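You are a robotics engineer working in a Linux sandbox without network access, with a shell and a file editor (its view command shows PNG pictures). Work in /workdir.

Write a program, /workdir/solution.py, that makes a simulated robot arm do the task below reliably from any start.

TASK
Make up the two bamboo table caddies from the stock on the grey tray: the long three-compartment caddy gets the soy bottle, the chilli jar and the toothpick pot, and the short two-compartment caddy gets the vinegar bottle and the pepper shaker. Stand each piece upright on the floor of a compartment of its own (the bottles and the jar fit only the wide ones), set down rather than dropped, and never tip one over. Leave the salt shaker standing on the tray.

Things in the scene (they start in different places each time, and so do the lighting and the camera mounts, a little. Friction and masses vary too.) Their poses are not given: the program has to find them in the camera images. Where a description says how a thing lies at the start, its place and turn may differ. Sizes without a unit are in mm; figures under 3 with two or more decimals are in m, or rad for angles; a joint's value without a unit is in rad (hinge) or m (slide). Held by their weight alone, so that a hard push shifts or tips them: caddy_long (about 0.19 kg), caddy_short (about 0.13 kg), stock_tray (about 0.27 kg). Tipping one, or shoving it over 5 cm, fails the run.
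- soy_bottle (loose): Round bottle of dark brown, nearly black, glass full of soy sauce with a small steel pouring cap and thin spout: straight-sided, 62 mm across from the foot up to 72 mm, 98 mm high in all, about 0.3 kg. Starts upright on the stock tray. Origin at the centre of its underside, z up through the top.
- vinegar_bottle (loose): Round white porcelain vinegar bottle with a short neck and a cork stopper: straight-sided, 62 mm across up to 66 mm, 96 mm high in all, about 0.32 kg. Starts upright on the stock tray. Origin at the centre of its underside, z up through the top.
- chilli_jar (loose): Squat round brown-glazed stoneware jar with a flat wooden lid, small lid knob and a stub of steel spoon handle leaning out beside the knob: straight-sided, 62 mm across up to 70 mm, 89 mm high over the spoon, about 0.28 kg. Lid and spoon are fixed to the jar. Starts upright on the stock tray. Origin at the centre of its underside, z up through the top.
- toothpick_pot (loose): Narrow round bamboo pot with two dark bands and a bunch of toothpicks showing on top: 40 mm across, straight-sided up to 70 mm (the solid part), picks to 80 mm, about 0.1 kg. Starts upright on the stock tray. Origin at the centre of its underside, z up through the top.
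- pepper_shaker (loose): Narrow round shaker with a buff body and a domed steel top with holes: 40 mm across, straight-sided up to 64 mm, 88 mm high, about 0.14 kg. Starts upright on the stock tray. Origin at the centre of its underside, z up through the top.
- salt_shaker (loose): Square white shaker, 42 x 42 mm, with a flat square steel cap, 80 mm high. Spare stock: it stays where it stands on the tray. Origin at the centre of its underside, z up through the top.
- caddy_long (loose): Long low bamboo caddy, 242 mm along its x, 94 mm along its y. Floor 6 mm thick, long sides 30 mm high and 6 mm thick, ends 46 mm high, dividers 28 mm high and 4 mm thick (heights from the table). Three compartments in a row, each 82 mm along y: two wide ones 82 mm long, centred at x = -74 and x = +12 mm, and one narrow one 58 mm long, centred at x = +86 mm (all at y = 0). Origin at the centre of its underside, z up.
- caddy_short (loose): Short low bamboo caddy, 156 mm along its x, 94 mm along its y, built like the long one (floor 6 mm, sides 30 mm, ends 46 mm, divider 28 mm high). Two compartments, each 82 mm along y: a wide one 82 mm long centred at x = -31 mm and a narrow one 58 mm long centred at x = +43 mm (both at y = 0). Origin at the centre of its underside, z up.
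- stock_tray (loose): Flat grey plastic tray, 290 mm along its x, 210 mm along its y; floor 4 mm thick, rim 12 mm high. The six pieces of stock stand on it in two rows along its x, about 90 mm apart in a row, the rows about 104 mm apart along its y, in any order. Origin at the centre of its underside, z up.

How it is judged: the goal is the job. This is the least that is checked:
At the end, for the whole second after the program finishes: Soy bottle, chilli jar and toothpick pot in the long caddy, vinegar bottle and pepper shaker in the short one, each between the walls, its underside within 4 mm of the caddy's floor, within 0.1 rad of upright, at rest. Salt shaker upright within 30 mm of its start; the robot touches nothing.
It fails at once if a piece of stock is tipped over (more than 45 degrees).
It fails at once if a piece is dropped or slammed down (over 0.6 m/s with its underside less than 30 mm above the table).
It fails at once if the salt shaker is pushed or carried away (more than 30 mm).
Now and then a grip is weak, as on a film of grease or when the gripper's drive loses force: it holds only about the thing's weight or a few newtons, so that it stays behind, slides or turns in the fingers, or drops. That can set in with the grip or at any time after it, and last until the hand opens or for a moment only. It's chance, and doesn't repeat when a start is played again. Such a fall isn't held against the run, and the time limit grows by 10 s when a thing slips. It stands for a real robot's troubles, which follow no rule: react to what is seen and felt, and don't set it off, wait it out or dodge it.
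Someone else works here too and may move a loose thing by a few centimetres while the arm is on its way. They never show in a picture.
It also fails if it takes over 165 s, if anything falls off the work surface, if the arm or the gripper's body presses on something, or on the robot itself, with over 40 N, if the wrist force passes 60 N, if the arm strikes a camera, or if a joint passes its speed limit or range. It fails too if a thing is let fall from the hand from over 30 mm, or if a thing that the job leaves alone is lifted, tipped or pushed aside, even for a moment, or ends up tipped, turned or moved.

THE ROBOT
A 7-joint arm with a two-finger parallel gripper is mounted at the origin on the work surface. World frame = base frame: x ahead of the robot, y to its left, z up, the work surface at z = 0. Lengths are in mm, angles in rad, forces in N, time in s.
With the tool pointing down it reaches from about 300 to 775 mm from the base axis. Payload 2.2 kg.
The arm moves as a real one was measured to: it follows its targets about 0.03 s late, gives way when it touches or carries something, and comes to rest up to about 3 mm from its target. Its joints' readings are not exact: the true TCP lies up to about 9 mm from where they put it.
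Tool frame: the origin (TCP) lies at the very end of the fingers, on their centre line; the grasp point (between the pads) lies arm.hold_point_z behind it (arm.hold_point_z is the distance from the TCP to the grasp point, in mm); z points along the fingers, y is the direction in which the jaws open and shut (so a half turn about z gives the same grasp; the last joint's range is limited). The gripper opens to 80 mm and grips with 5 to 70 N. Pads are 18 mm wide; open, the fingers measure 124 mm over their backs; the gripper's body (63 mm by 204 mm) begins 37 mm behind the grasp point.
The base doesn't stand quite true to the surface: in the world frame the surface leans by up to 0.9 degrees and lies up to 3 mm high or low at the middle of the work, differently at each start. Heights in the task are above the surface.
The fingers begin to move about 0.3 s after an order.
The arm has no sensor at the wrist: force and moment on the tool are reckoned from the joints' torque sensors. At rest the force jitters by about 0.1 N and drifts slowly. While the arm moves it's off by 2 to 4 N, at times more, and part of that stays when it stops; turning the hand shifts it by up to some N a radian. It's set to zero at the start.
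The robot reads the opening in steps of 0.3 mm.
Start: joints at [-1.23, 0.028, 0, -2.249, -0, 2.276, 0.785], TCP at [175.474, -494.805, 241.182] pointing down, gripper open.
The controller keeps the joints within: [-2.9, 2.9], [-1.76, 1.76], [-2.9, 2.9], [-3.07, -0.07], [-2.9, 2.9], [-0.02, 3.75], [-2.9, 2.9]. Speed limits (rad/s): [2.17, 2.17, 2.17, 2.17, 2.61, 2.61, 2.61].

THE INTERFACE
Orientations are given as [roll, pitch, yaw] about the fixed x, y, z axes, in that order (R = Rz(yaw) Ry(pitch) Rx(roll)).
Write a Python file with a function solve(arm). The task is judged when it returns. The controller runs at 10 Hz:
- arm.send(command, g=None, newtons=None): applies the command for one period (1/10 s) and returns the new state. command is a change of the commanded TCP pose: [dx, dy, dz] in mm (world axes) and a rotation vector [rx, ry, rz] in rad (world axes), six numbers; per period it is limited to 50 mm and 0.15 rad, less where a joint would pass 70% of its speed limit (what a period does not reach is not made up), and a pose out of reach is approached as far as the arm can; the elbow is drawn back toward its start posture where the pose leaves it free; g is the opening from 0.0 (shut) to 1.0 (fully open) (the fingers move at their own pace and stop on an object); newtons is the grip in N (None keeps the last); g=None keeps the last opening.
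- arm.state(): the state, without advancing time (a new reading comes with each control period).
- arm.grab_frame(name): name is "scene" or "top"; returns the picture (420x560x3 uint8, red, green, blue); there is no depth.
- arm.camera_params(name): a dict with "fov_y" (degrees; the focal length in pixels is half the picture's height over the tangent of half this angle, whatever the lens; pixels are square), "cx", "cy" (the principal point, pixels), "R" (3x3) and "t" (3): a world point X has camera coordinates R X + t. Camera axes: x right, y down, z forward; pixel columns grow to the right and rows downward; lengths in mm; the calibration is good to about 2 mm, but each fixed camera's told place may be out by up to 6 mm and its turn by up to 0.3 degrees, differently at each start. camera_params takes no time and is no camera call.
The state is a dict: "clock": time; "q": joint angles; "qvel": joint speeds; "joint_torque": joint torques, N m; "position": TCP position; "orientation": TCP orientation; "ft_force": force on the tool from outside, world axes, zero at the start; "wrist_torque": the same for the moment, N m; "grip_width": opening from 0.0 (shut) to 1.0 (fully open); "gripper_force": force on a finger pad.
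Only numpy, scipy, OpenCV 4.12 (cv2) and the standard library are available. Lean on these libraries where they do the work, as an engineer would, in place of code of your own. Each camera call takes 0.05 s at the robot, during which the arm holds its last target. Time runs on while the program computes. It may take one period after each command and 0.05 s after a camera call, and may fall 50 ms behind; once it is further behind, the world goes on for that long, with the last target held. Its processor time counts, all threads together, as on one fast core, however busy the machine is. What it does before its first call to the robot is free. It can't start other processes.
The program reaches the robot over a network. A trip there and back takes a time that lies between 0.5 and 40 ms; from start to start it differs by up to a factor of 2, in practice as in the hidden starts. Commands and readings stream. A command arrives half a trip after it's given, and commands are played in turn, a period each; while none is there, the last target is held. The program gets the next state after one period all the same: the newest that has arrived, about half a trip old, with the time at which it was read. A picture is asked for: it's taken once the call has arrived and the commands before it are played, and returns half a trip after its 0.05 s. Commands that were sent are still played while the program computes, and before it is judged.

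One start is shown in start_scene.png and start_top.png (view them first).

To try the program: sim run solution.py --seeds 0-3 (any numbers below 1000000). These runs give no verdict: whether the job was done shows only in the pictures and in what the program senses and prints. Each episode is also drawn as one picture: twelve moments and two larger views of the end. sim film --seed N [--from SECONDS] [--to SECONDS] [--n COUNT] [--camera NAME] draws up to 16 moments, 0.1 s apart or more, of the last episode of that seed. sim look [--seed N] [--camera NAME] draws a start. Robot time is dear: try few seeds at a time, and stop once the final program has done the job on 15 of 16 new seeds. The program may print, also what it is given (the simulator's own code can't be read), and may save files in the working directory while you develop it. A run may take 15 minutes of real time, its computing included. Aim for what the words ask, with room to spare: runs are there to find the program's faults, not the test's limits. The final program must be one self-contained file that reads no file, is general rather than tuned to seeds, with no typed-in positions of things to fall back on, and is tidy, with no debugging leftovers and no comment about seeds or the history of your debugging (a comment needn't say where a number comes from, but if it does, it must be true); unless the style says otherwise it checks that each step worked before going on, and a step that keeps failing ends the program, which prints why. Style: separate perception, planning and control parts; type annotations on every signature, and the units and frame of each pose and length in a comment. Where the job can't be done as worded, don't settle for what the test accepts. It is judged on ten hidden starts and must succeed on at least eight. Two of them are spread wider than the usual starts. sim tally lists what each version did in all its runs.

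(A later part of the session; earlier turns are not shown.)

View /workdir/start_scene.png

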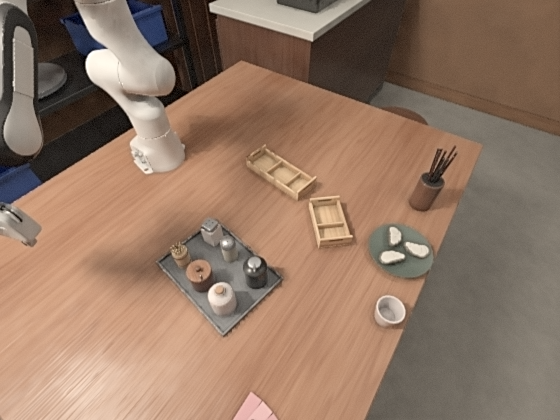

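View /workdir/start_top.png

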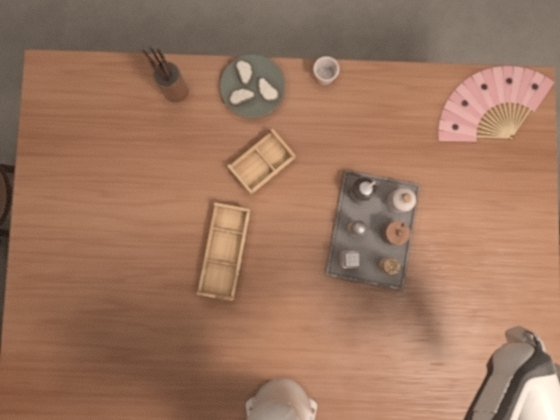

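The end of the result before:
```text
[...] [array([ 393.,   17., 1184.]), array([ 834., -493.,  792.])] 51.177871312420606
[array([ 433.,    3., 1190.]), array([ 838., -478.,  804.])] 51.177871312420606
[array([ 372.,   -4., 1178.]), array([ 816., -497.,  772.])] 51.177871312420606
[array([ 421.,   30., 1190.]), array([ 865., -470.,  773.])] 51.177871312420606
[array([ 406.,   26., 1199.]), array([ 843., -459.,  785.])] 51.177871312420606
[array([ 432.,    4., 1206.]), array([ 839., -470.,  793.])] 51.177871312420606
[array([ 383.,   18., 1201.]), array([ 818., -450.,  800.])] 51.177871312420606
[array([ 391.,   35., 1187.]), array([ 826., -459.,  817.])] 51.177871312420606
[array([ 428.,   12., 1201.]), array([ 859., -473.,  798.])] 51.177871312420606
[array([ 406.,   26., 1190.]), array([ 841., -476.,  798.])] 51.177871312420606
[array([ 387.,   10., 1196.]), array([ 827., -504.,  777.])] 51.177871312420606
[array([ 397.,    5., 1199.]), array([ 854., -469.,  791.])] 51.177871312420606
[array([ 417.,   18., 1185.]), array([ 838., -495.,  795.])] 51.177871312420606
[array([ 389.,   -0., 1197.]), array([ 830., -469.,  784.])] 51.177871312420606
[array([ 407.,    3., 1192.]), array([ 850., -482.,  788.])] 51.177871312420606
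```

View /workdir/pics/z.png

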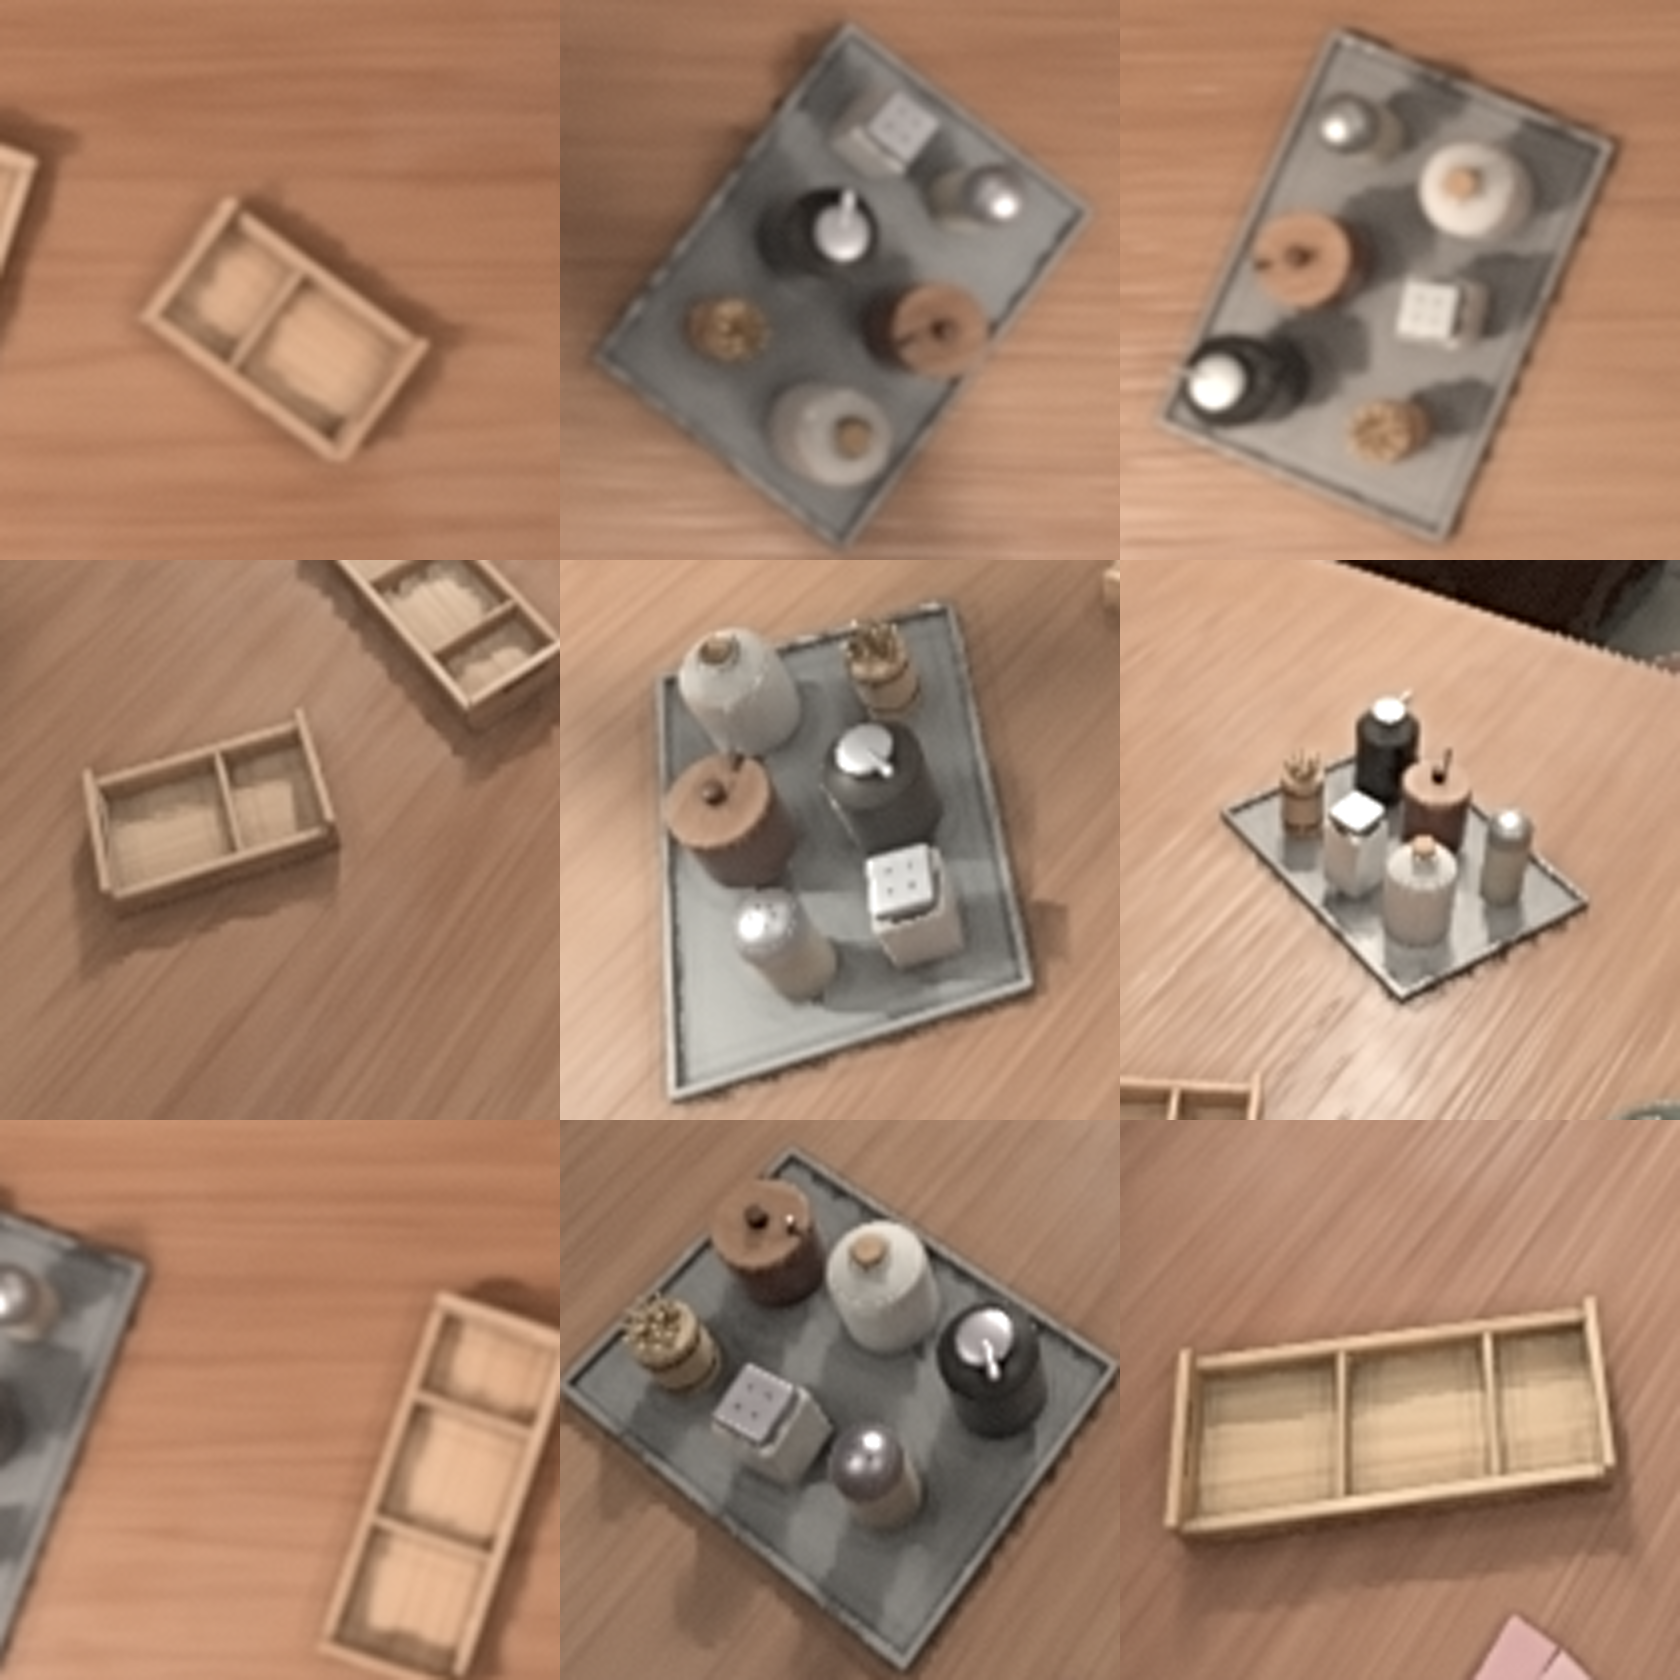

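```bash
cd /workdir; cat > dev/probe.py <<'E'
import numpy as np, pickle
from scipy.spatial.transform import Rotation as Ro
def solve(arm):
    log=[];shots=[]
    s=arm.state(); C={'p':s['position'].copy(),'R':Ro.from_euler('xyz',s['orientation'])}
    def step(p,R,g=None,tag=''):
        s=arm.send(np.r_[p-C['p'],(R*C['R'].inv()).as_rotvec()],g); C['p']=p.copy();C['R']=R
        log.append(dict(s,cmd=p.copy(),tag=tag)); return s
    def move(p,yaw,v=250,tilt=None):
        R=Ro.from_euler('xyz',[np.pi,0,yaw]); 
        if tilt is not None: R=Ro.from_rotvec(tilt)*R
        p=np.array(p,float);p0=C['p'].copy();R0=C['R'];w=(R*R0.inv()).as_rotvec()
        n=int(max(np.linalg.norm(p-p0)/v,np.linalg.norm(w)/.8,.5)*10)+1
        for i in range(1,n+1):
            u=.5-.5*np.cos(np.pi*i/n); step(p0+u*(p-p0),Ro.from_rotvec(u*w)*R0,tag='move')
        wait(5)
    def wait(n,g=None):
        for i in range(n): step(C['p'],C['R'],g,'wait')
    def shot(tag): shots.append(dict(tag=tag,state=arm.state(),top=arm.grab_frame('top'),scene=arm.grab_frame('scene')))
    shot('bg')
    for x,y in [(400,-250),(420,20),(380,330)]:
        az=np.arctan2(y,x)
        move([x,y,160],az); shot('hi'); wait(15,0.);shot('hic')
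        move([x,y,25],az)
        f0=arm.state()['ft_force'][2]
        for i in range(50):
            s=step(C['p']-[0,0,1],C['R'],tag='touch')
            if s['ft_force'][2]-f0>10:break
        wait(4);shot('touch')
        move([x,y,30],az);shot('lo');wait(15,1.);shot('loo')
        move([x,y,30],az+.8);shot('yaw')
        move([x,y,160],az)
    pickle.dump(dict(log=log,shots=shots,top_p=arm.camera_params('top'),scene_p=arm.camera_params('scene')),open('data/probe.pkl','wb'))
E
python3 - <<'E'
import pickle,numpy as np,cv2
d=pickle.load(open("data/s18.pkl","rb"));p=d['top_p'];f=210/np.tan(np.radians(p['fov_y']/2))
for s in (4,15,17,18,6):
  p=pickle.load(open(f"data/s{s}.pkl","rb"))['top_p']
  for X in [(400,-250,0),(420,20,0),(380,330,0),(330,-250,0),(330,20,0),(330,330,0)]:
    c=p['R']@X+p['t'];print(s,X,(c[:2]/c[2]*f+[p['cx'],p['cy']]).round())
E
```

```text
4 (400, -250, 0) [378. 255.]
4 (420, 20, 0) [279. 247.]
4 (380, 330, 0) [165. 260.]
4 (330, -250, 0) [379. 281.]
4 (330, 20, 0) [279. 280.]
4 (330, 330, 0) [165. 279.]
15 (400, -250, 0) [381. 250.]
15 (420, 20, 0) [281. 241.]
15 (380, 330, 0) [167. 254.]
15 (330, -250, 0) [381. 276.]
15 (330, 20, 0) [281. 274.]
15 (330, 330, 0) [166. 272.]
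17 (400, -250, 0) [384. 250.]
17 (420, 20, 0) [283. 240.]
17 (380, 330, 0) [168. 253.]
17 (330, -250, 0) [384. 276.]
17 (330, 20, 0) [282. 274.]
17 (330, 330, 0) [167. 272.]
18 (400, -250, 0) [380. 247.]
18 (420, 20, 0) [280. 238.]
18 (380, 330, 0) [167. 250.]
18 (330, -250, 0) [380. 274.]
18 (330, 20, 0) [279. 271.]
18 (330, 330, 0) [166. 268.]
6 (400, -250, 0) [371. 256.]
6 (420, 20, 0) [271. 247.]
6 (380, 330, 0) [156. 261.]
6 (330, -250, 0) [371. 282.]
6 (330, 20, 0) [270. 281.]
6 (330, 330, 0) [155. 279.]
```

```bash
cd /workdir; sed -i 's/\[(400,-250),(420,20),(380,330)\]/[(290,-400),(380,-140),(380,330)]/' dev/probe.py; time sim run dev/probe.py --seeds 4; cat > dev/p2.py <<'E'
import pickle,numpy as np,cv2
np.set_printoptions(precision=2,suppress=True,linewidth=200)
d=pickle.load(open('data/probe.pkl','rb'))
for s in d['log'][:135]: print('%.2f'%s['clock'],s['tag'],s['cmd'],s['position']-s['cmd'],s['ft_force'],round(s['grip_width']*80,1),s['gripper_force'])
for c in('top','scene'):
  p=d[c+'_p'];f=210/np.tan(np.radians(p['fov_y']/2));T=[]
  for s in d['shots'][1:]:
    x=p['R']@(s['state']['position']+[0,0,30])+p['t'];u=x[:2]/x[2]*f+[p['cx'],p['cy']]
    k=3;M=np.array([[k,0,150-k*u[0]],[0,k,150-k*u[1]]]);im=cv2.warpAffine(s[c],M,(300,300),flags=cv2.INTER_CUBIC)
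    x=p['R']@(s['state']['position'])+p['t'];v=x[:2]/x[2]*f+[p['cx'],p['cy']];cv2.circle(im,tuple((150+k*(v-u)).astype(int)),2,(0,255,0),-1)
    T.append(im)
  cv2.imwrite(f'pics/p_{c}.png',np.vstack([np.hstack(T[i*6:i*6+6]) for i in range(3)])[...,::-1])
E
python3 dev/p2.py; ls pics
```

View /workdir/pics/p_top.png

View /workdir/pics/p_scene.png

```text
seed 4: ran (41.84 s)
  peaks (forces smoothed over 0.04 s; joint_speed as a share of its limit): {'wrist_N': 15.72, 'joint_speed': 0.61}
seed 4 drawn, picture: /workdir/pics/film_21_4.png
1 run
0.25 move [ 180.93 -489.49  236.47] [-4.86 -4.04  3.59] [-1.26 -0.76  0.97] 80.0 0.0
0.35 move [ 196.85 -476.42  225.31] [-12.82 -10.82   9.83] [-2.12 -2.19  1.52] 80.0 0.0
0.45 move [ 219.86 -457.55  209.18] [-15.12 -13.14  12.38] [-0.29 -0.52  1.19] 80.0 0.0
0.55 move [ 245.39 -436.6   191.28] [-13.21 -11.52  11.52] [ 0.37  0.55 -0.31] 80.0 0.0
0.65 move [ 268.4  -417.72  175.15] [-10.89  -8.8    9.29] [ 2.25  1.82 -0.29] 80.0 0.0
0.75 move [ 284.32 -404.66  163.98] [-6.55 -4.89  5.62] [ 3.51  1.32 -1.17] 80.0 0.0
0.85 move [ 290. -400.  160.] [0.16 0.3  0.56] [ 4.18  1.11 -1.62] 80.0 0.0
0.95 wait [ 290. -400.  160.] [ 2.34  1.63 -1.19] [ 3.85  0.45 -0.79] 80.0 0.0
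1.05 wait [ 290. -400.  160.] [ 0.28 -0.57 -0.39] [ 3.33  0.27 -0.09] 80.0 0.0
1.15 wait [ 290. -400.  160.] [-0.13 -0.92 -0.34] [ 3.61  0.33 -0.22] 80.0 0.0
1.25 wait [ 290. -400.  160.] [ 0.56 -0.41 -0.36] [ 3.83  0.49 -0.3 ] 80.0 0.0
1.35 wait [ 290. -400.  160.] [ 0.51 -0.44 -0.38] [ 3.74  0.32 -0.15] 80.0 0.0
1.61 wait [ 290. -400.  160.] [ 0.29 -0.59 -0.41] [3.75 0.26 0.12] 80.0 0.0
1.71 wait [ 290. -400.  160.] [ 0.21 -0.63 -0.42] [ 3.69  0.15 -0.1 ] 80.0 0.0
1.81 wait [ 290. -400.  160.] [ 0.2  -0.63 -0.44] [ 3.69  0.12 -0.06] 80.0 0.0
1.91 wait [ 290. -400.  160.] [ 0.19 -0.64 -0.46] [ 3.65  0.14 -0.24] 76.7 0.0
2.01 wait [ 290. -400.  160.] [ 0.13 -0.68 -0.48] [ 3.7   0.23 -0.14] 67.6 0.0
2.11 wait [ 290. -400.  160.] [ 0.1  -0.69 -0.49] [ 3.58  0.17 -0.04] 57.9 0.0
2.21 wait [ 290. -400.  160.] [ 0.07 -0.7  -0.5 ] [ 3.6   0.15 -0.03] 47.9 0.0
2.31 wait [ 290. -400.  160.] [ 0.04 -0.72 -0.52] [3.49 0.25 0.06] 37.9 0.0
2.41 wait [ 290. -400.  160.] [ 0.04 -0.71 -0.53] [3.46 0.28 0.  ] 27.9 0.0
2.51 wait [ 290. -400.  160.] [ 0.06 -0.7  -0.54] [3.44 0.21 0.04] 18.2 0.0
2.61 wait [ 290. -400.  160.] [ 0.07 -0.68 -0.55] [3.46 0.41 0.07] 8.2 0.0
2.71 wait [ 290. -400.  160.] [ 0.07 -0.68 -0.56] [3.46 0.33 0.09] 1.2 0.0
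2.81 wait [ 290. -400.  160.] [ 0.06 -0.68 -0.57] [3.47 0.38 0.06] 0.6 0.0
2.91 wait [ 290. -400.  160.] [ 0.05 -0.68 -0.58] [3.42 0.37 0.09] 0.6 0.0
3.01 wait [ 290. -400.  160.] [ 0.05 -0.68 -0.58] [3.44 0.37 0.07] 0.6 0.0
3.27 move [ 290.   -400.    150.96] [-0.14 -0.4   7.74] [3.49 0.24 1.91] 0.6 0.0
3.38 move [ 290.   -400.    126.25] [-0.54  0.58 22.56] [3.71 0.21 5.02] 0.6 0.0
3.48 move [ 290.  -400.    92.5] [-0.69  1.7  26.63] [3.88 0.46 3.2 ] 0.6 0.0
3.58 move [ 290.   -400.     58.75] [-1.43  2.15 19.79] [ 2.88 -0.13 -0.09] 0.6 0.0
3.67 move [ 290.   -400.     34.04] [-1.66  1.9   9.99] [ 2.84  1.32 -2.33] 0.6 0.0
3.77 move [ 290. -400.   25.] [-0.83  0.95 -0.51] [ 1.85  1.2  -1.72] 0.6 0.0
3.88 wait [ 290. -400.   25.] [ 0.15 -0.14 -3.74] [ 1.66  1.33 -0.08] 0.6 0.0
3.98 wait [ 290. -400.   25.] [ 1.03 -1.34  0.03] [1.85 0.92 0.65] 0.6 0.0
4.08 wait [ 290. -400.   25.] [ 0.68 -1.1   0.93] [ 1.98  0.73 -0.07] 0.6 0.0
4.17 wait [ 290. -400.   25.] [ 0.07 -0.44  0.46] [1.69 0.6  0.22] 0.6 0.0
4.28 wait [ 290. -400.   25.] [ 0.05 -0.39  0.43] [2.02 0.43 0.42] 0.6 0.0
4.38 touch [ 290. -400.   24.] [ 0.02 -0.41  1.42] [2.02 0.37 0.49] 0.6 0.0
4.47 touch [ 290. -400.   23.] [-0.17 -0.23  1.94] [2.03 0.3  0.73] 0.6 0.0
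4.58 touch [ 290. -400.   22.] [-0.27  0.04  1.7 ] [2.   0.41 0.88] 0.6 0.0
4.67 touch [ 290. -400.   21.] [-0.37  0.25  1.42] [2.01 0.58 0.72] 0.6 0.0
4.78 touch [ 290. -400.   20.] [-0.38  0.28  1.53] [2.1  0.37 0.98] 0.6 0.0
4.88 touch [ 290. -400.   19.] [-0.33  0.24  1.68] [2.29 0.34 1.15] 0.6 0.0
4.97 touch [ 290. -400.   18.] [-0.3   0.27  1.63] [2.15 0.45 1.06] 0.6 0.0
5.08 touch [ 290. -400.   17.] [-0.3   0.29  1.56] [2.14 0.69 0.91] 0.6 0.0
5.17 touch [ 290. -400.   16.] [-0.3   0.27  1.58] [2.1  0.97 0.87] 0.6 0.0
5.28 touch [ 290. -400.   15.] [-0.3   0.27  1.62] [2.2  0.55 1.34] 0.6 0.0
5.38 touch [ 290. -400.   14.] [-0.29  0.28  1.61] [2.16 0.9  1.18] 0.6 0.0
5.47 touch [ 290. -400.   13.] [-0.29  0.28  1.6 ] [2.51 0.84 1.17] 0.6 0.0
5.58 touch [ 290. -400.   12.] [-0.29  0.27  1.6 ] [2.3  0.79 1.07] 0.6 0.0
5.67 touch [ 290. -400.   11.] [-0.29  0.27  1.62] [2.16 0.83 1.09] 0.6 0.0
5.78 touch [ 290. -400.   10.] [-0.28  0.27  1.62] [2.01 0.99 0.92] 0.6 0.0
5.88 touch [ 290. -400.    9.] [-0.27  0.26  1.64] [1.19 2.6  7.15] 0.6 3.510209992410367
5.97 touch [ 290. -400.    8.] [-0.24  0.23  2.65] [0.44 3.46 6.18] 0.6 2.599589541350724
6.08 touch [ 290. -400.    7.] [-0.26  0.25  3.6 ] [0.3  3.62 8.01] 0.6 3.539590498725147
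6.17 touch [ 290. -400.    6.] [-0.28  0.28  4.55] [ 0.05  4.04 10.32] 0.6 4.704687463745358
6.28 touch [ 290. -400.    5.] [-0.29  0.3   5.5 ] [-0.42  4.65 13.11] 0.6 6.01644374022726
6.38 wait [ 290. -400.    5.] [-0.29  0.3   5.49] [-0.72  4.91 14.03] 0.6 6.519908127374947
6.47 wait [ 290. -400.    5.] [-0.29  0.31  5.48] [-0.79  4.91 14.14] 0.6 6.58749271009583
6.58 wait [ 290. -400.    5.] [-0.29  0.31  5.48] [-0.64  5.01 14.26] 0.6 6.642510844976641
6.67 wait [ 290. -400.    5.] [-0.29  0.31  5.48] [-0.73  4.94 14.41] 0.6 6.696035808417946
6.94 move [ 290.   -400.      6.67] [-0.29  0.3   3.81] [-0.82  5.09 14.63] 0.6 6.756445894134231
7.04 move [ 290.   -400.     11.25] [-0.22  0.21 -0.59] [0.12 3.66 6.28] 0.6 2.648464695957955
7.14 move [ 290.  -400.    17.5] [ 0.22 -0.43 -5.7 ] [ 2.28  1.09 -0.51] 0.6 0.0
7.24 move [ 290.   -400.     23.75] [ 1.06 -1.8  -5.88] [ 2.86  0.57 -0.44] 0.6 0.0
7.34 move [ 290.   -400.     28.33] [ 0.98 -1.77 -2.22] [3.43 0.93 0.2 ] 0.6 0.0
7.44 move [ 290. -400.   30.] [ 0.71 -1.18  0.64] [3.12 0.72 0.17] 0.6 0.0
7.54 wait [ 290. -400.   30.] [ 0.41 -0.63  0.69] [ 3.18  0.58 -0.92] 0.6 0.0
7.64 wait [ 290. -400.   30.] [ 0.18 -0.45  0.55] [ 3.    0.7  -0.71] 0.6 0.0
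7.74 wait [ 290. -400.   30.] [ 0.15 -0.47  0.55] [ 3.1   0.59 -0.98] 0.6 0.0
7.84 wait [ 290. -400.   30.] [ 0.19 -0.44  0.54] [ 3.27  0.64 -0.9 ] 0.6 0.0
7.94 wait [ 290. -400.   30.] [ 0.21 -0.43  0.54] [ 3.2   0.68 -0.95] 0.6 0.0
8.20 wait [ 290. -400.   30.] [ 0.19 -0.44  0.54] [ 3.28  0.8  -0.98] 0.6 0.0
8.30 wait [ 290. -400.   30.] [ 0.17 -0.45  0.54] [ 3.26  0.86 -0.93] 0.6 0.0
8.40 wait [ 290. -400.   30.] [ 0.19 -0.44  0.54] [ 3.3   0.86 -0.97] 0.6 0.0
8.50 wait [ 290. -400.   30.] [ 0.19 -0.43  0.54] [ 3.24  0.86 -0.94] 3.9 0.0
8.60 wait [ 290. -400.   30.] [ 0.19 -0.44  0.54] [ 3.3   0.74 -1.03] 12.7 0.0
8.70 wait [ 290. -400.   30.] [ 0.18 -0.44  0.54] [ 3.3   0.84 -1.07] 22.7 0.0
8.80 wait [ 290. -400.   30.] [ 0.19 -0.44  0.54] [ 3.35  0.82 -0.96] 32.4 0.0
8.90 wait [ 290. -400.   30.] [ 0.19 -0.44  0.54] [ 3.29  0.76 -0.97] 42.4 0.0
9.00 wait [ 290. -400.   30.] [ 0.19 -0.44  0.54] [ 3.34  0.71 -1.01] 52.4 0.0
9.10 wait [ 290. -400.   30.] [ 0.19 -0.44  0.54] [ 3.33  0.81 -0.92] 62.4 0.0
9.20 wait [ 290. -400.   30.] [ 0.19 -0.44  0.54] [ 3.29  0.79 -0.89] 72.4 0.0
9.30 wait [ 290. -400.   30.] [ 0.19 -0.44  0.54] [ 3.28  0.73 -0.92] 78.8 0.0
9.40 wait [ 290. -400.   30.] [ 0.19 -0.44  0.53] [ 3.3   0.7  -0.98] 80.0 0.0
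9.50 wait [ 290. -400.   30.] [ 0.19 -0.44  0.53] [ 3.3   0.71 -0.94] 80.0 0.0
9.60 wait [ 290. -400.   30.] [ 0.19 -0.44  0.54] [ 3.26  0.76 -0.97] 80.0 0.0
9.87 move [ 290. -400.   30.] [ 0.21 -0.42  0.54] [ 3.28  0.66 -0.81] 80.0 0.0
9.97 move [ 290. -400.   30.] [ 0.32 -0.35  0.54] [ 3.55  0.1  -0.77] 80.0 0.0
10.07 move [ 290. -400.   30.] [1.16 0.25 0.56] [ 2.9   0.53 -0.92] 80.0 0.0
10.17 move [ 290. -400.   30.] [1.28 0.27 0.68] [ 3.03 -0.22 -0.07] 80.0 0.0
10.27 move [ 290. -400.   30.] [ 0.61 -0.34  0.87] [ 2.68 -0.61  0.03] 80.0 0.0
10.37 move [ 290. -400.   30.] [ 0.42 -0.35  0.84] [ 3.06 -1.11  0.39] 80.0 0.0
10.47 move [ 290. -400.   30.] [ 0.51 -0.05  0.75] [ 3.48 -1.49  1.35] 80.0 0.0
10.57 move [ 290. -400.   30.] [ 0.28 -0.07  0.79] [ 4.32 -0.67  0.58] 80.0 0.0
10.67 move [ 290. -400.   30.] [-0.11 -0.23  0.84] [ 4.67 -0.94  0.17] 80.0 0.0
10.77 move [ 290. -400.   30.] [-0.3  -0.32  0.83] [ 4.23 -0.72 -0.26] 80.0 0.0
10.87 wait [ 290. -400.   30.] [-0.3  -0.31  0.82] [ 4.25 -0.72 -0.04] 80.0 0.0
10.97 wait [ 290. -400.   30.] [-0.24 -0.26  0.82] [ 4.54 -0.64 -0.06] 80.0 0.0
11.07 wait [ 290. -400.   30.] [-0.23 -0.2   0.73] [ 4.55 -0.72 -0.01] 80.0 0.0
11.17 wait [ 290. -400.   30.] [-0.15 -0.09  0.61] [ 4.39 -0.67  0.1 ] 80.0 0.0
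11.27 wait [ 290. -400.   30.] [-0.02 -0.05  0.54] [ 4.42 -0.58  0.17] 80.0 0.0
11.53 move [ 290.   -400.     33.18] [-0.09 -0.36 -2.55] [ 4.28 -0.28 -0.41] 80.0 0.0
11.63 move [ 290.   -400.     42.41] [-0.11 -1.82 -8.71] [ 4.77  0.   -2.4 ] 80.0 0.0
11.73 move [ 290.   -400.     56.79] [  0.35  -3.05 -12.03] [ 5.86 -0.96 -2.26] 80.0 0.0
11.83 move [ 290.   -400.     74.91] [  0.88  -2.99 -12.18] [ 5.15 -0.88 -1.25] 80.0 0.0
11.93 move [ 290. -400.   95.] [  0.97  -2.51 -12.04] [ 4.73 -0.88 -0.56] 80.0 0.0
12.03 move [ 290.   -400.    115.09] [  0.81  -2.42 -11.8 ] [ 4.1  -0.57 -0.81] 80.0 0.0
12.13 move [ 290.   -400.    133.21] [  0.72  -2.31 -10.17] [ 3.51 -0.11 -0.37] 80.0 0.0
12.23 move [ 290.   -400.    147.59] [ 0.39 -1.58 -7.29] [ 3.04  0.88 -0.67] 80.0 0.0
12.33 move [ 290.   -400.    156.82] [ 0.08 -0.91 -3.85] [3.18 0.31 1.14] 80.0 0.0
12.43 move [ 290. -400.  160.] [ 0.06 -0.68 -0.21] [2.53 0.74 0.91] 80.0 0.0
12.53 wait [ 290. -400.  160.] [ 0.09 -0.54  0.81] [ 2.75  0.9  -0.22] 80.0 0.0
12.63 wait [ 290. -400.  160.] [ 0.01 -0.44  0.53] [ 2.68  0.96 -0.18] 80.0 0.0
12.73 wait [ 290. -400.  160.] [-0.01 -0.46  0.53] [ 2.7   0.94 -0.14] 80.0 0.0
12.83 wait [ 290. -400.  160.] [-0.01 -0.46  0.53] [ 2.72  0.92 -0.18] 80.0 0.0
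12.93 wait [ 290. -400.  160.] [-0.01 -0.46  0.53] [ 2.61  0.98 -0.04] 80.0 0.0
13.03 move [ 291.53 -395.57  160.  ] [-1.21 -4.34  0.32] [1.96 0.24 0.19] 80.0 0.0
13.13 move [ 296.03 -382.58  160.  ] [ -3.24 -11.73  -0.96] [ 1.38 -1.24  0.54] 80.0 0.0
13.23 move [ 303.18 -361.92  160.  ] [ -3.71 -16.45  -1.21] [ 1.8  -1.53  1.05] 80.0 0.0
13.33 move [ 312.5 -335.   160. ] [ -3.75 -18.44  -0.35] [ 2.66 -0.93  0.86] 80.0 0.0
13.43 move [ 323.35 -303.65  160.  ] [ -4.65 -20.04   0.01] [ 1.72 -0.62 -0.74] 80.0 0.0
13.53 move [ 335. -270.  160.] [ -5.35 -21.16  -0.2 ] [ 2.16 -1.88 -0.59] 80.0 0.0
13.63 move [ 346.65 -236.35  160.  ] [ -5.12 -20.28  -0.26] [3.26 0.08 0.21] 80.0 0.0
13.73 move [ 357.5 -205.   160. ] [ -4.64 -17.92   0.  ] [ 4.55 -0.71 -0.13] 80.0 0.0
13.83 move [ 366.82 -178.08  160.  ] [ -4.05 -14.71   0.15] [ 5.08 -0.51  0.06] 80.0 0.0
13.93 move [ 373.97 -157.42  160.  ] [ -3.02 -10.78   0.08] [ 5.15 -0.4  -0.03] 80.0 0.0
14.03 move [ 378.47 -144.43  160.  ] [-1.56 -6.28  0.01] [ 5.11 -1.02  1.12] 80.0 0.0
14.13 move [ 380. -140.  160.] [ 0.14 -1.35 -0.01] [ 4.89 -0.72  0.87] 80.0 0.0
14.23 wait [ 380. -140.  160.] [ 0.77  0.46 -0.01] [ 4.94 -0.98  0.5 ] 80.0 0.0
14.33 wait [ 380. -140.  160.] [ 0.19 -1.21  0.09] [ 4.63 -1.53  0.28] 80.0 0.0
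14.43 wait [ 380. -140.  160.] [ 0.22 -1.1   0.16] [ 4.88 -1.09  0.36] 80.0 0.0
14.53 wait [ 380. -140.  160.] [ 0.44 -0.29  0.17] [ 4.98 -0.66  0.52] 80.0 0.0
14.63 wait [ 380. -140.  160.] [ 0.29 -0.61  0.21] [ 5.01 -0.75  0.58] 80.0 0.0
film_21_4.png
look_1.png
m_scene0.png
m_scene1.png
m_top0.png
m_top1.png
p_scene.png
p_top.png
z.png

real	0m32.619s
user	0m0.022s
sys	0m0.011s
```

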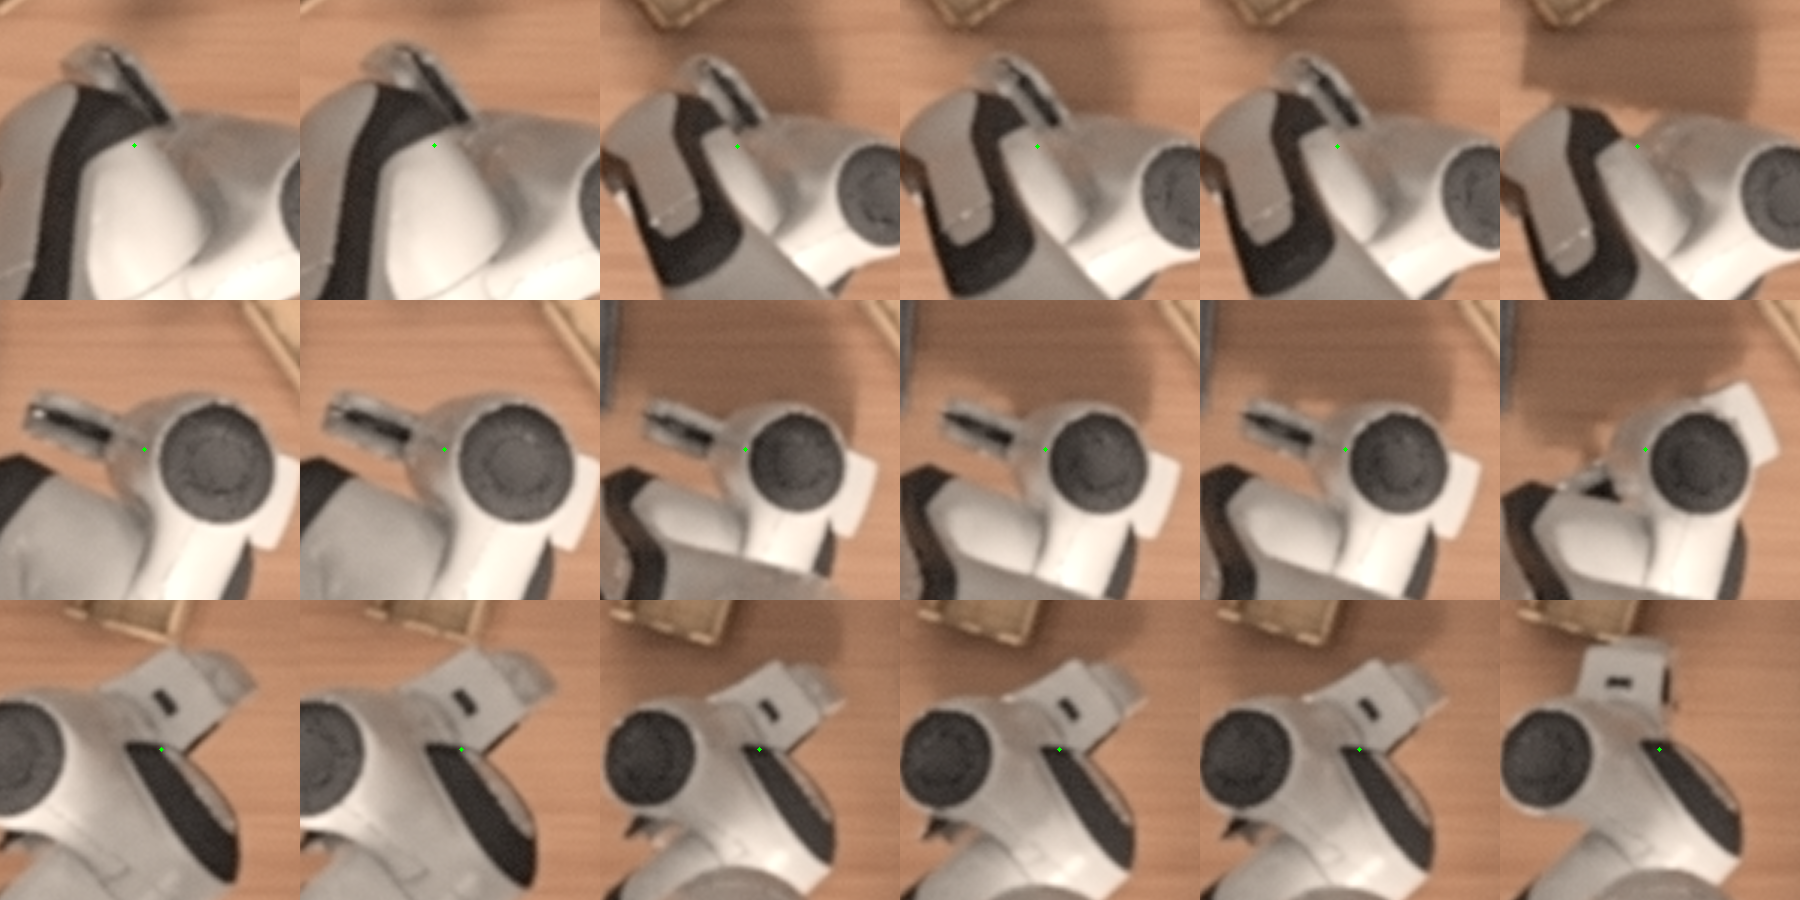

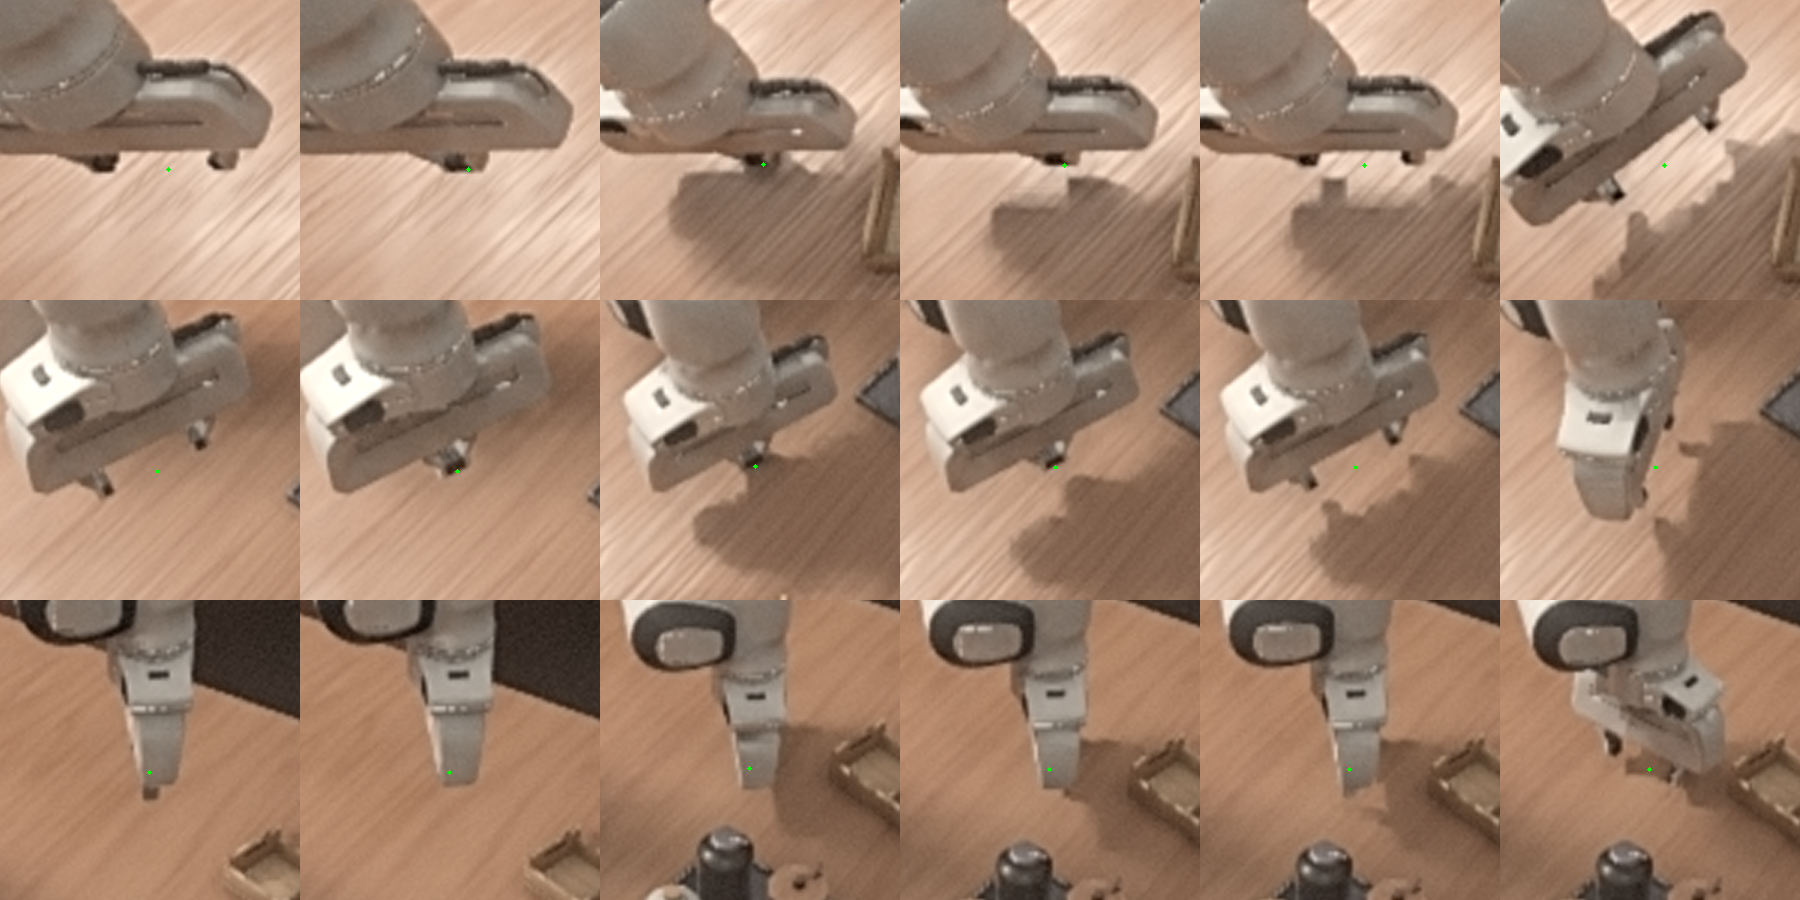

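```bash
cd /workdir; cat > dev/p3.py <<'E'
import pickle,numpy as np,cv2
from scipy import ndimage as nd
np.set_printoptions(precision=2,suppress=True,linewidth=200)
d=pickle.load(open('data/probe.pkl','rb'))
DH=[(0,333,0),(0,0,-1),(0,316,1),(82.5,0,1),(-82.5,384,-1),(0,0,1),(88,0,1)]
def fk(q):
    T=np.eye(4)
    for (a,dd,al),t in zip(DH,q):
        ca,sa=np.cos(al*np.pi/2),np.sin(al*np.pi/2);c,s=np.cos(t),np.sin(t)
        T=T@np.array([[c,-s,0,a],[s*ca,c*ca,-sa,-dd*sa],[s*sa,c*sa,ca,dd*ca],[0,0,0,1]])
    return T
for s in d['shots'][::3]:
    T=fk(s['state']['q']);print(np.linalg.inv(T)@np.r_[s['state']['position'],1],s['state']['q'],s['state']['orientation'],s['state']['position'])
S=d['shots']
cv2.imwrite('pics/z.png',np.vstack([np.hstack([S[i]['scene'] for i in r]) for r in((1,7,13),(3,9,15))]+[np.hstack([S[i]['top'] for i in (1,7,13)])])[...,::-1])
# table edge straightness
for s in (2,3,7,9,11):
    im=np.mean(pickle.load(open(f'data/s{s}.pkl','rb'))['top'],0);r=(im[...,0]-im[...,2])
    xs=np.r_[35:110,195:205,350:420];ys=[]
    for x in xs:
        g=np.diff(nd.gaussian_filter1d(r[30:80,x],1));k=g.argmax();ys.append(k+.5*(g[k-1]-g[k+1])/(g[k-1]-2*g[k]+g[k+1]))
    print(np.polyfit((xs-280)/200,ys,2))
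E
python3 dev/p3.py
```

View /workdir/pics/z.png

```text
[ -0.   -0.  219.2   1. ] [-1.23  0.03  0.   -2.25  0.    2.28  0.79] [-3.14  0.   -1.23] [ 175.25 -494.15  240.45]
[ -0.   -0.  219.2   1. ] [-0.96  0.48  0.01 -2.38 -0.02  2.86  0.8 ] [ 3.14  0.   -0.95] [ 289.71 -399.69   10.48]
[  0.   -0.  219.2   1. ] [-1.09  0.43  0.12 -2.39 -0.15  2.81  0.1 ] [ 3.14 -0.   -0.14] [ 289.98 -400.05   30.54]
[ -0.   -0.  219.2   1. ] [-0.38  0.36  0.02 -2.66 -0.05  3.02  0.82] [-3.14 -0.   -0.35] [ 379.41 -140.36    8.07]
[  0.   -0.  219.2   1. ] [-0.51  0.29  0.12 -2.68 -0.18  2.96  0.12] [ 3.14 -0.    0.45] [ 379.74 -140.48   30.81]
[ -0.   -0.  219.2   1. ] [ 0.67  0.5   0.03 -2.35 -0.06  2.85  0.83] [3.14 0.   0.71] [379.59 328.23   7.75]
[  0.   -0.  219.2   1. ] [ 0.56  0.44  0.13 -2.36 -0.16  2.8   0.1 ] [ 3.14 -0.    1.51] [379.94 328.55  30.48]
[-0.03  5.38 28.16]
[-0.19  3.7  20.  ]
[ 0.46  4.03 26.53]
[ 0.13 -4.57 30.06]
[ 0.18 -2.81 30.9 ]
```

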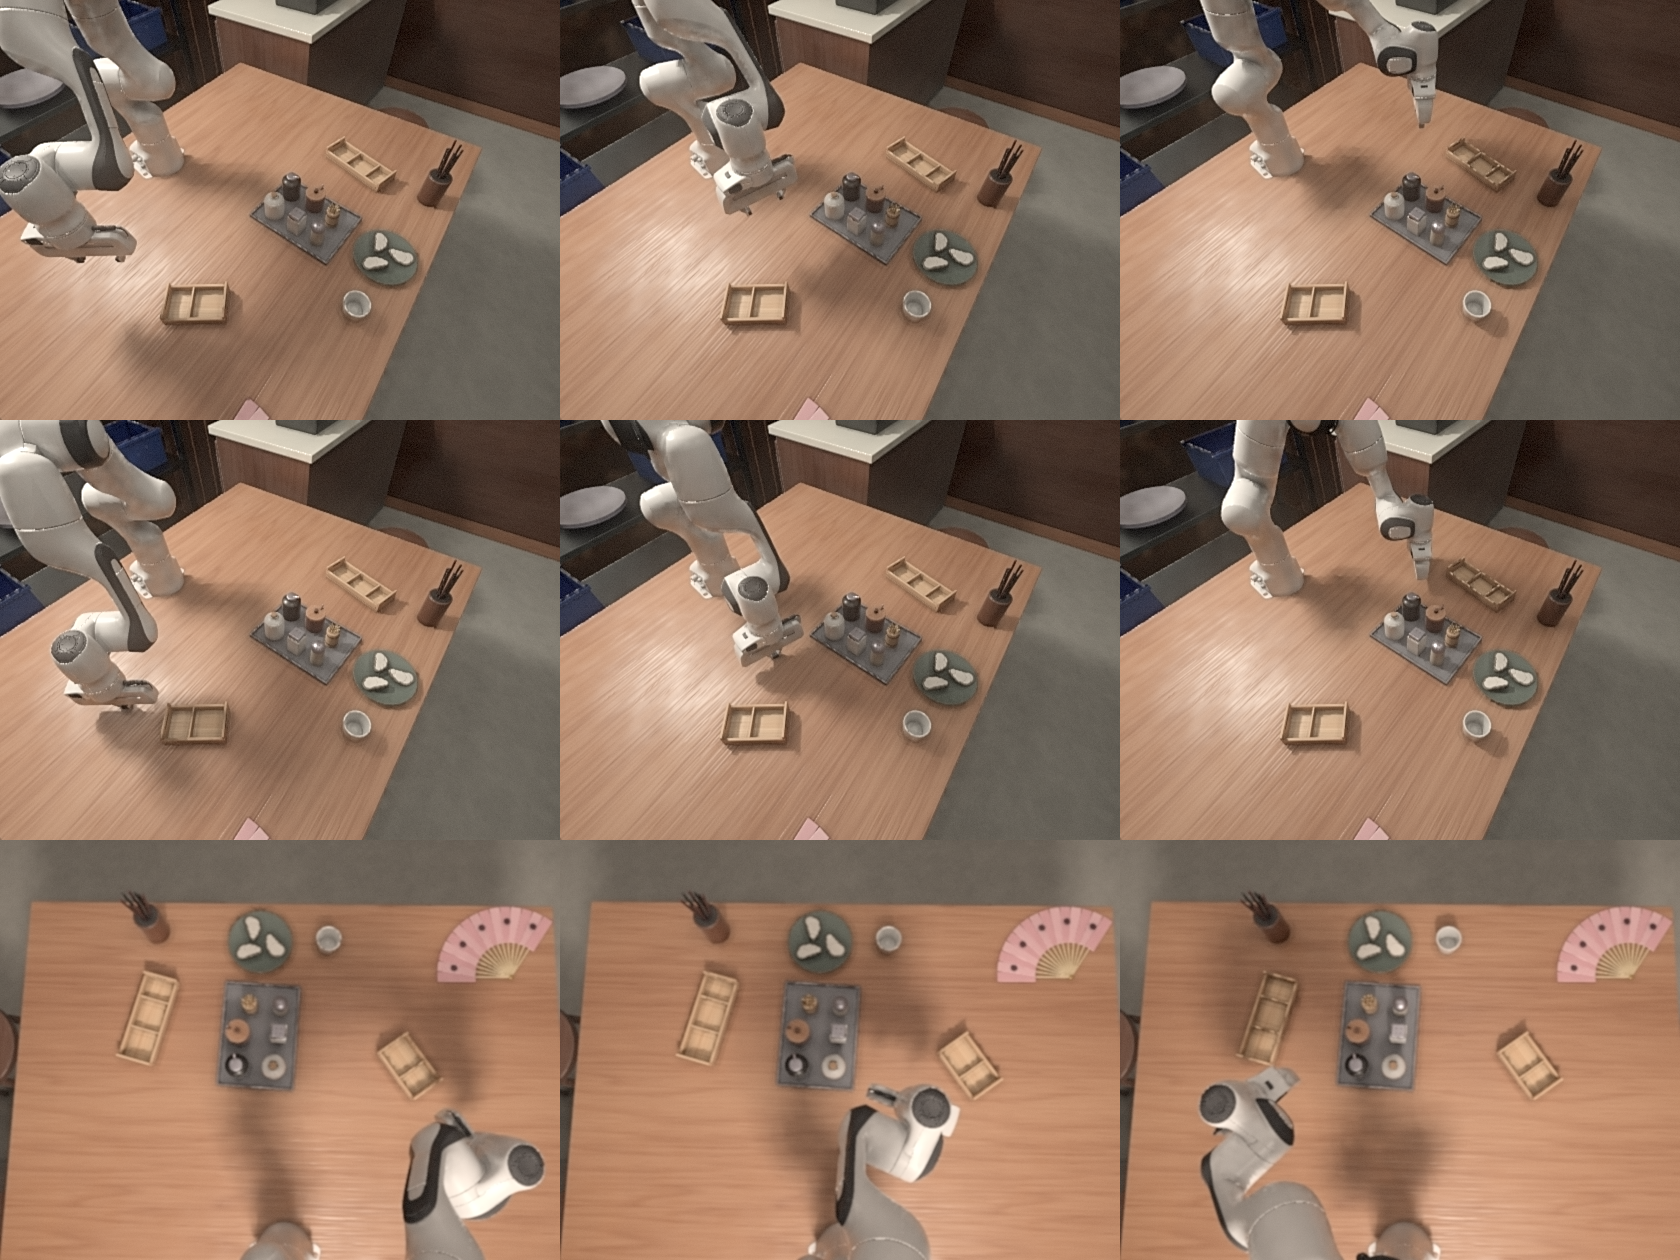

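```bash
cd /workdir; cat > dev/p4.py <<'E'
import pickle,numpy as np,cv2
d=pickle.load(open('data/probe.pkl','rb'));rows=[]
for c in('top','scene'):
  p=d[c+'_p'];f=210/np.tan(np.radians(p['fov_y']/2));T=[]
  for i in (1,3,7,9,15):
    s=d['shots'][i]
    def P(X): x=(s['state']['position']+X)@p['R'].T+p['t'];return x[...,:2]/x[...,2:]*f+[p['cx'],p['cy']]
    u=P(np.array([0,0,298.]));k=6
    M=np.array([[k,0,180-k*u[0]],[0,k,180-k*u[1]]]);im=cv2.warpAffine(s[c],M,(360,360),flags=cv2.INTER_CUBIC)
    a=np.linspace(0,6.28,24)
    for v in P(np.c_[42*np.cos(a),42*np.sin(a),0*a+298]): cv2.circle(im,tuple((180+k*(v-u)).astype(int)),1,(0,255,0),-1)
    T.append(im)
  rows.append(np.hstack(T))
cv2.imwrite('pics/z.png',np.vstack(rows)[...,::-1])
E
python3 dev/p4.py
```

View /workdir/pics/z.png

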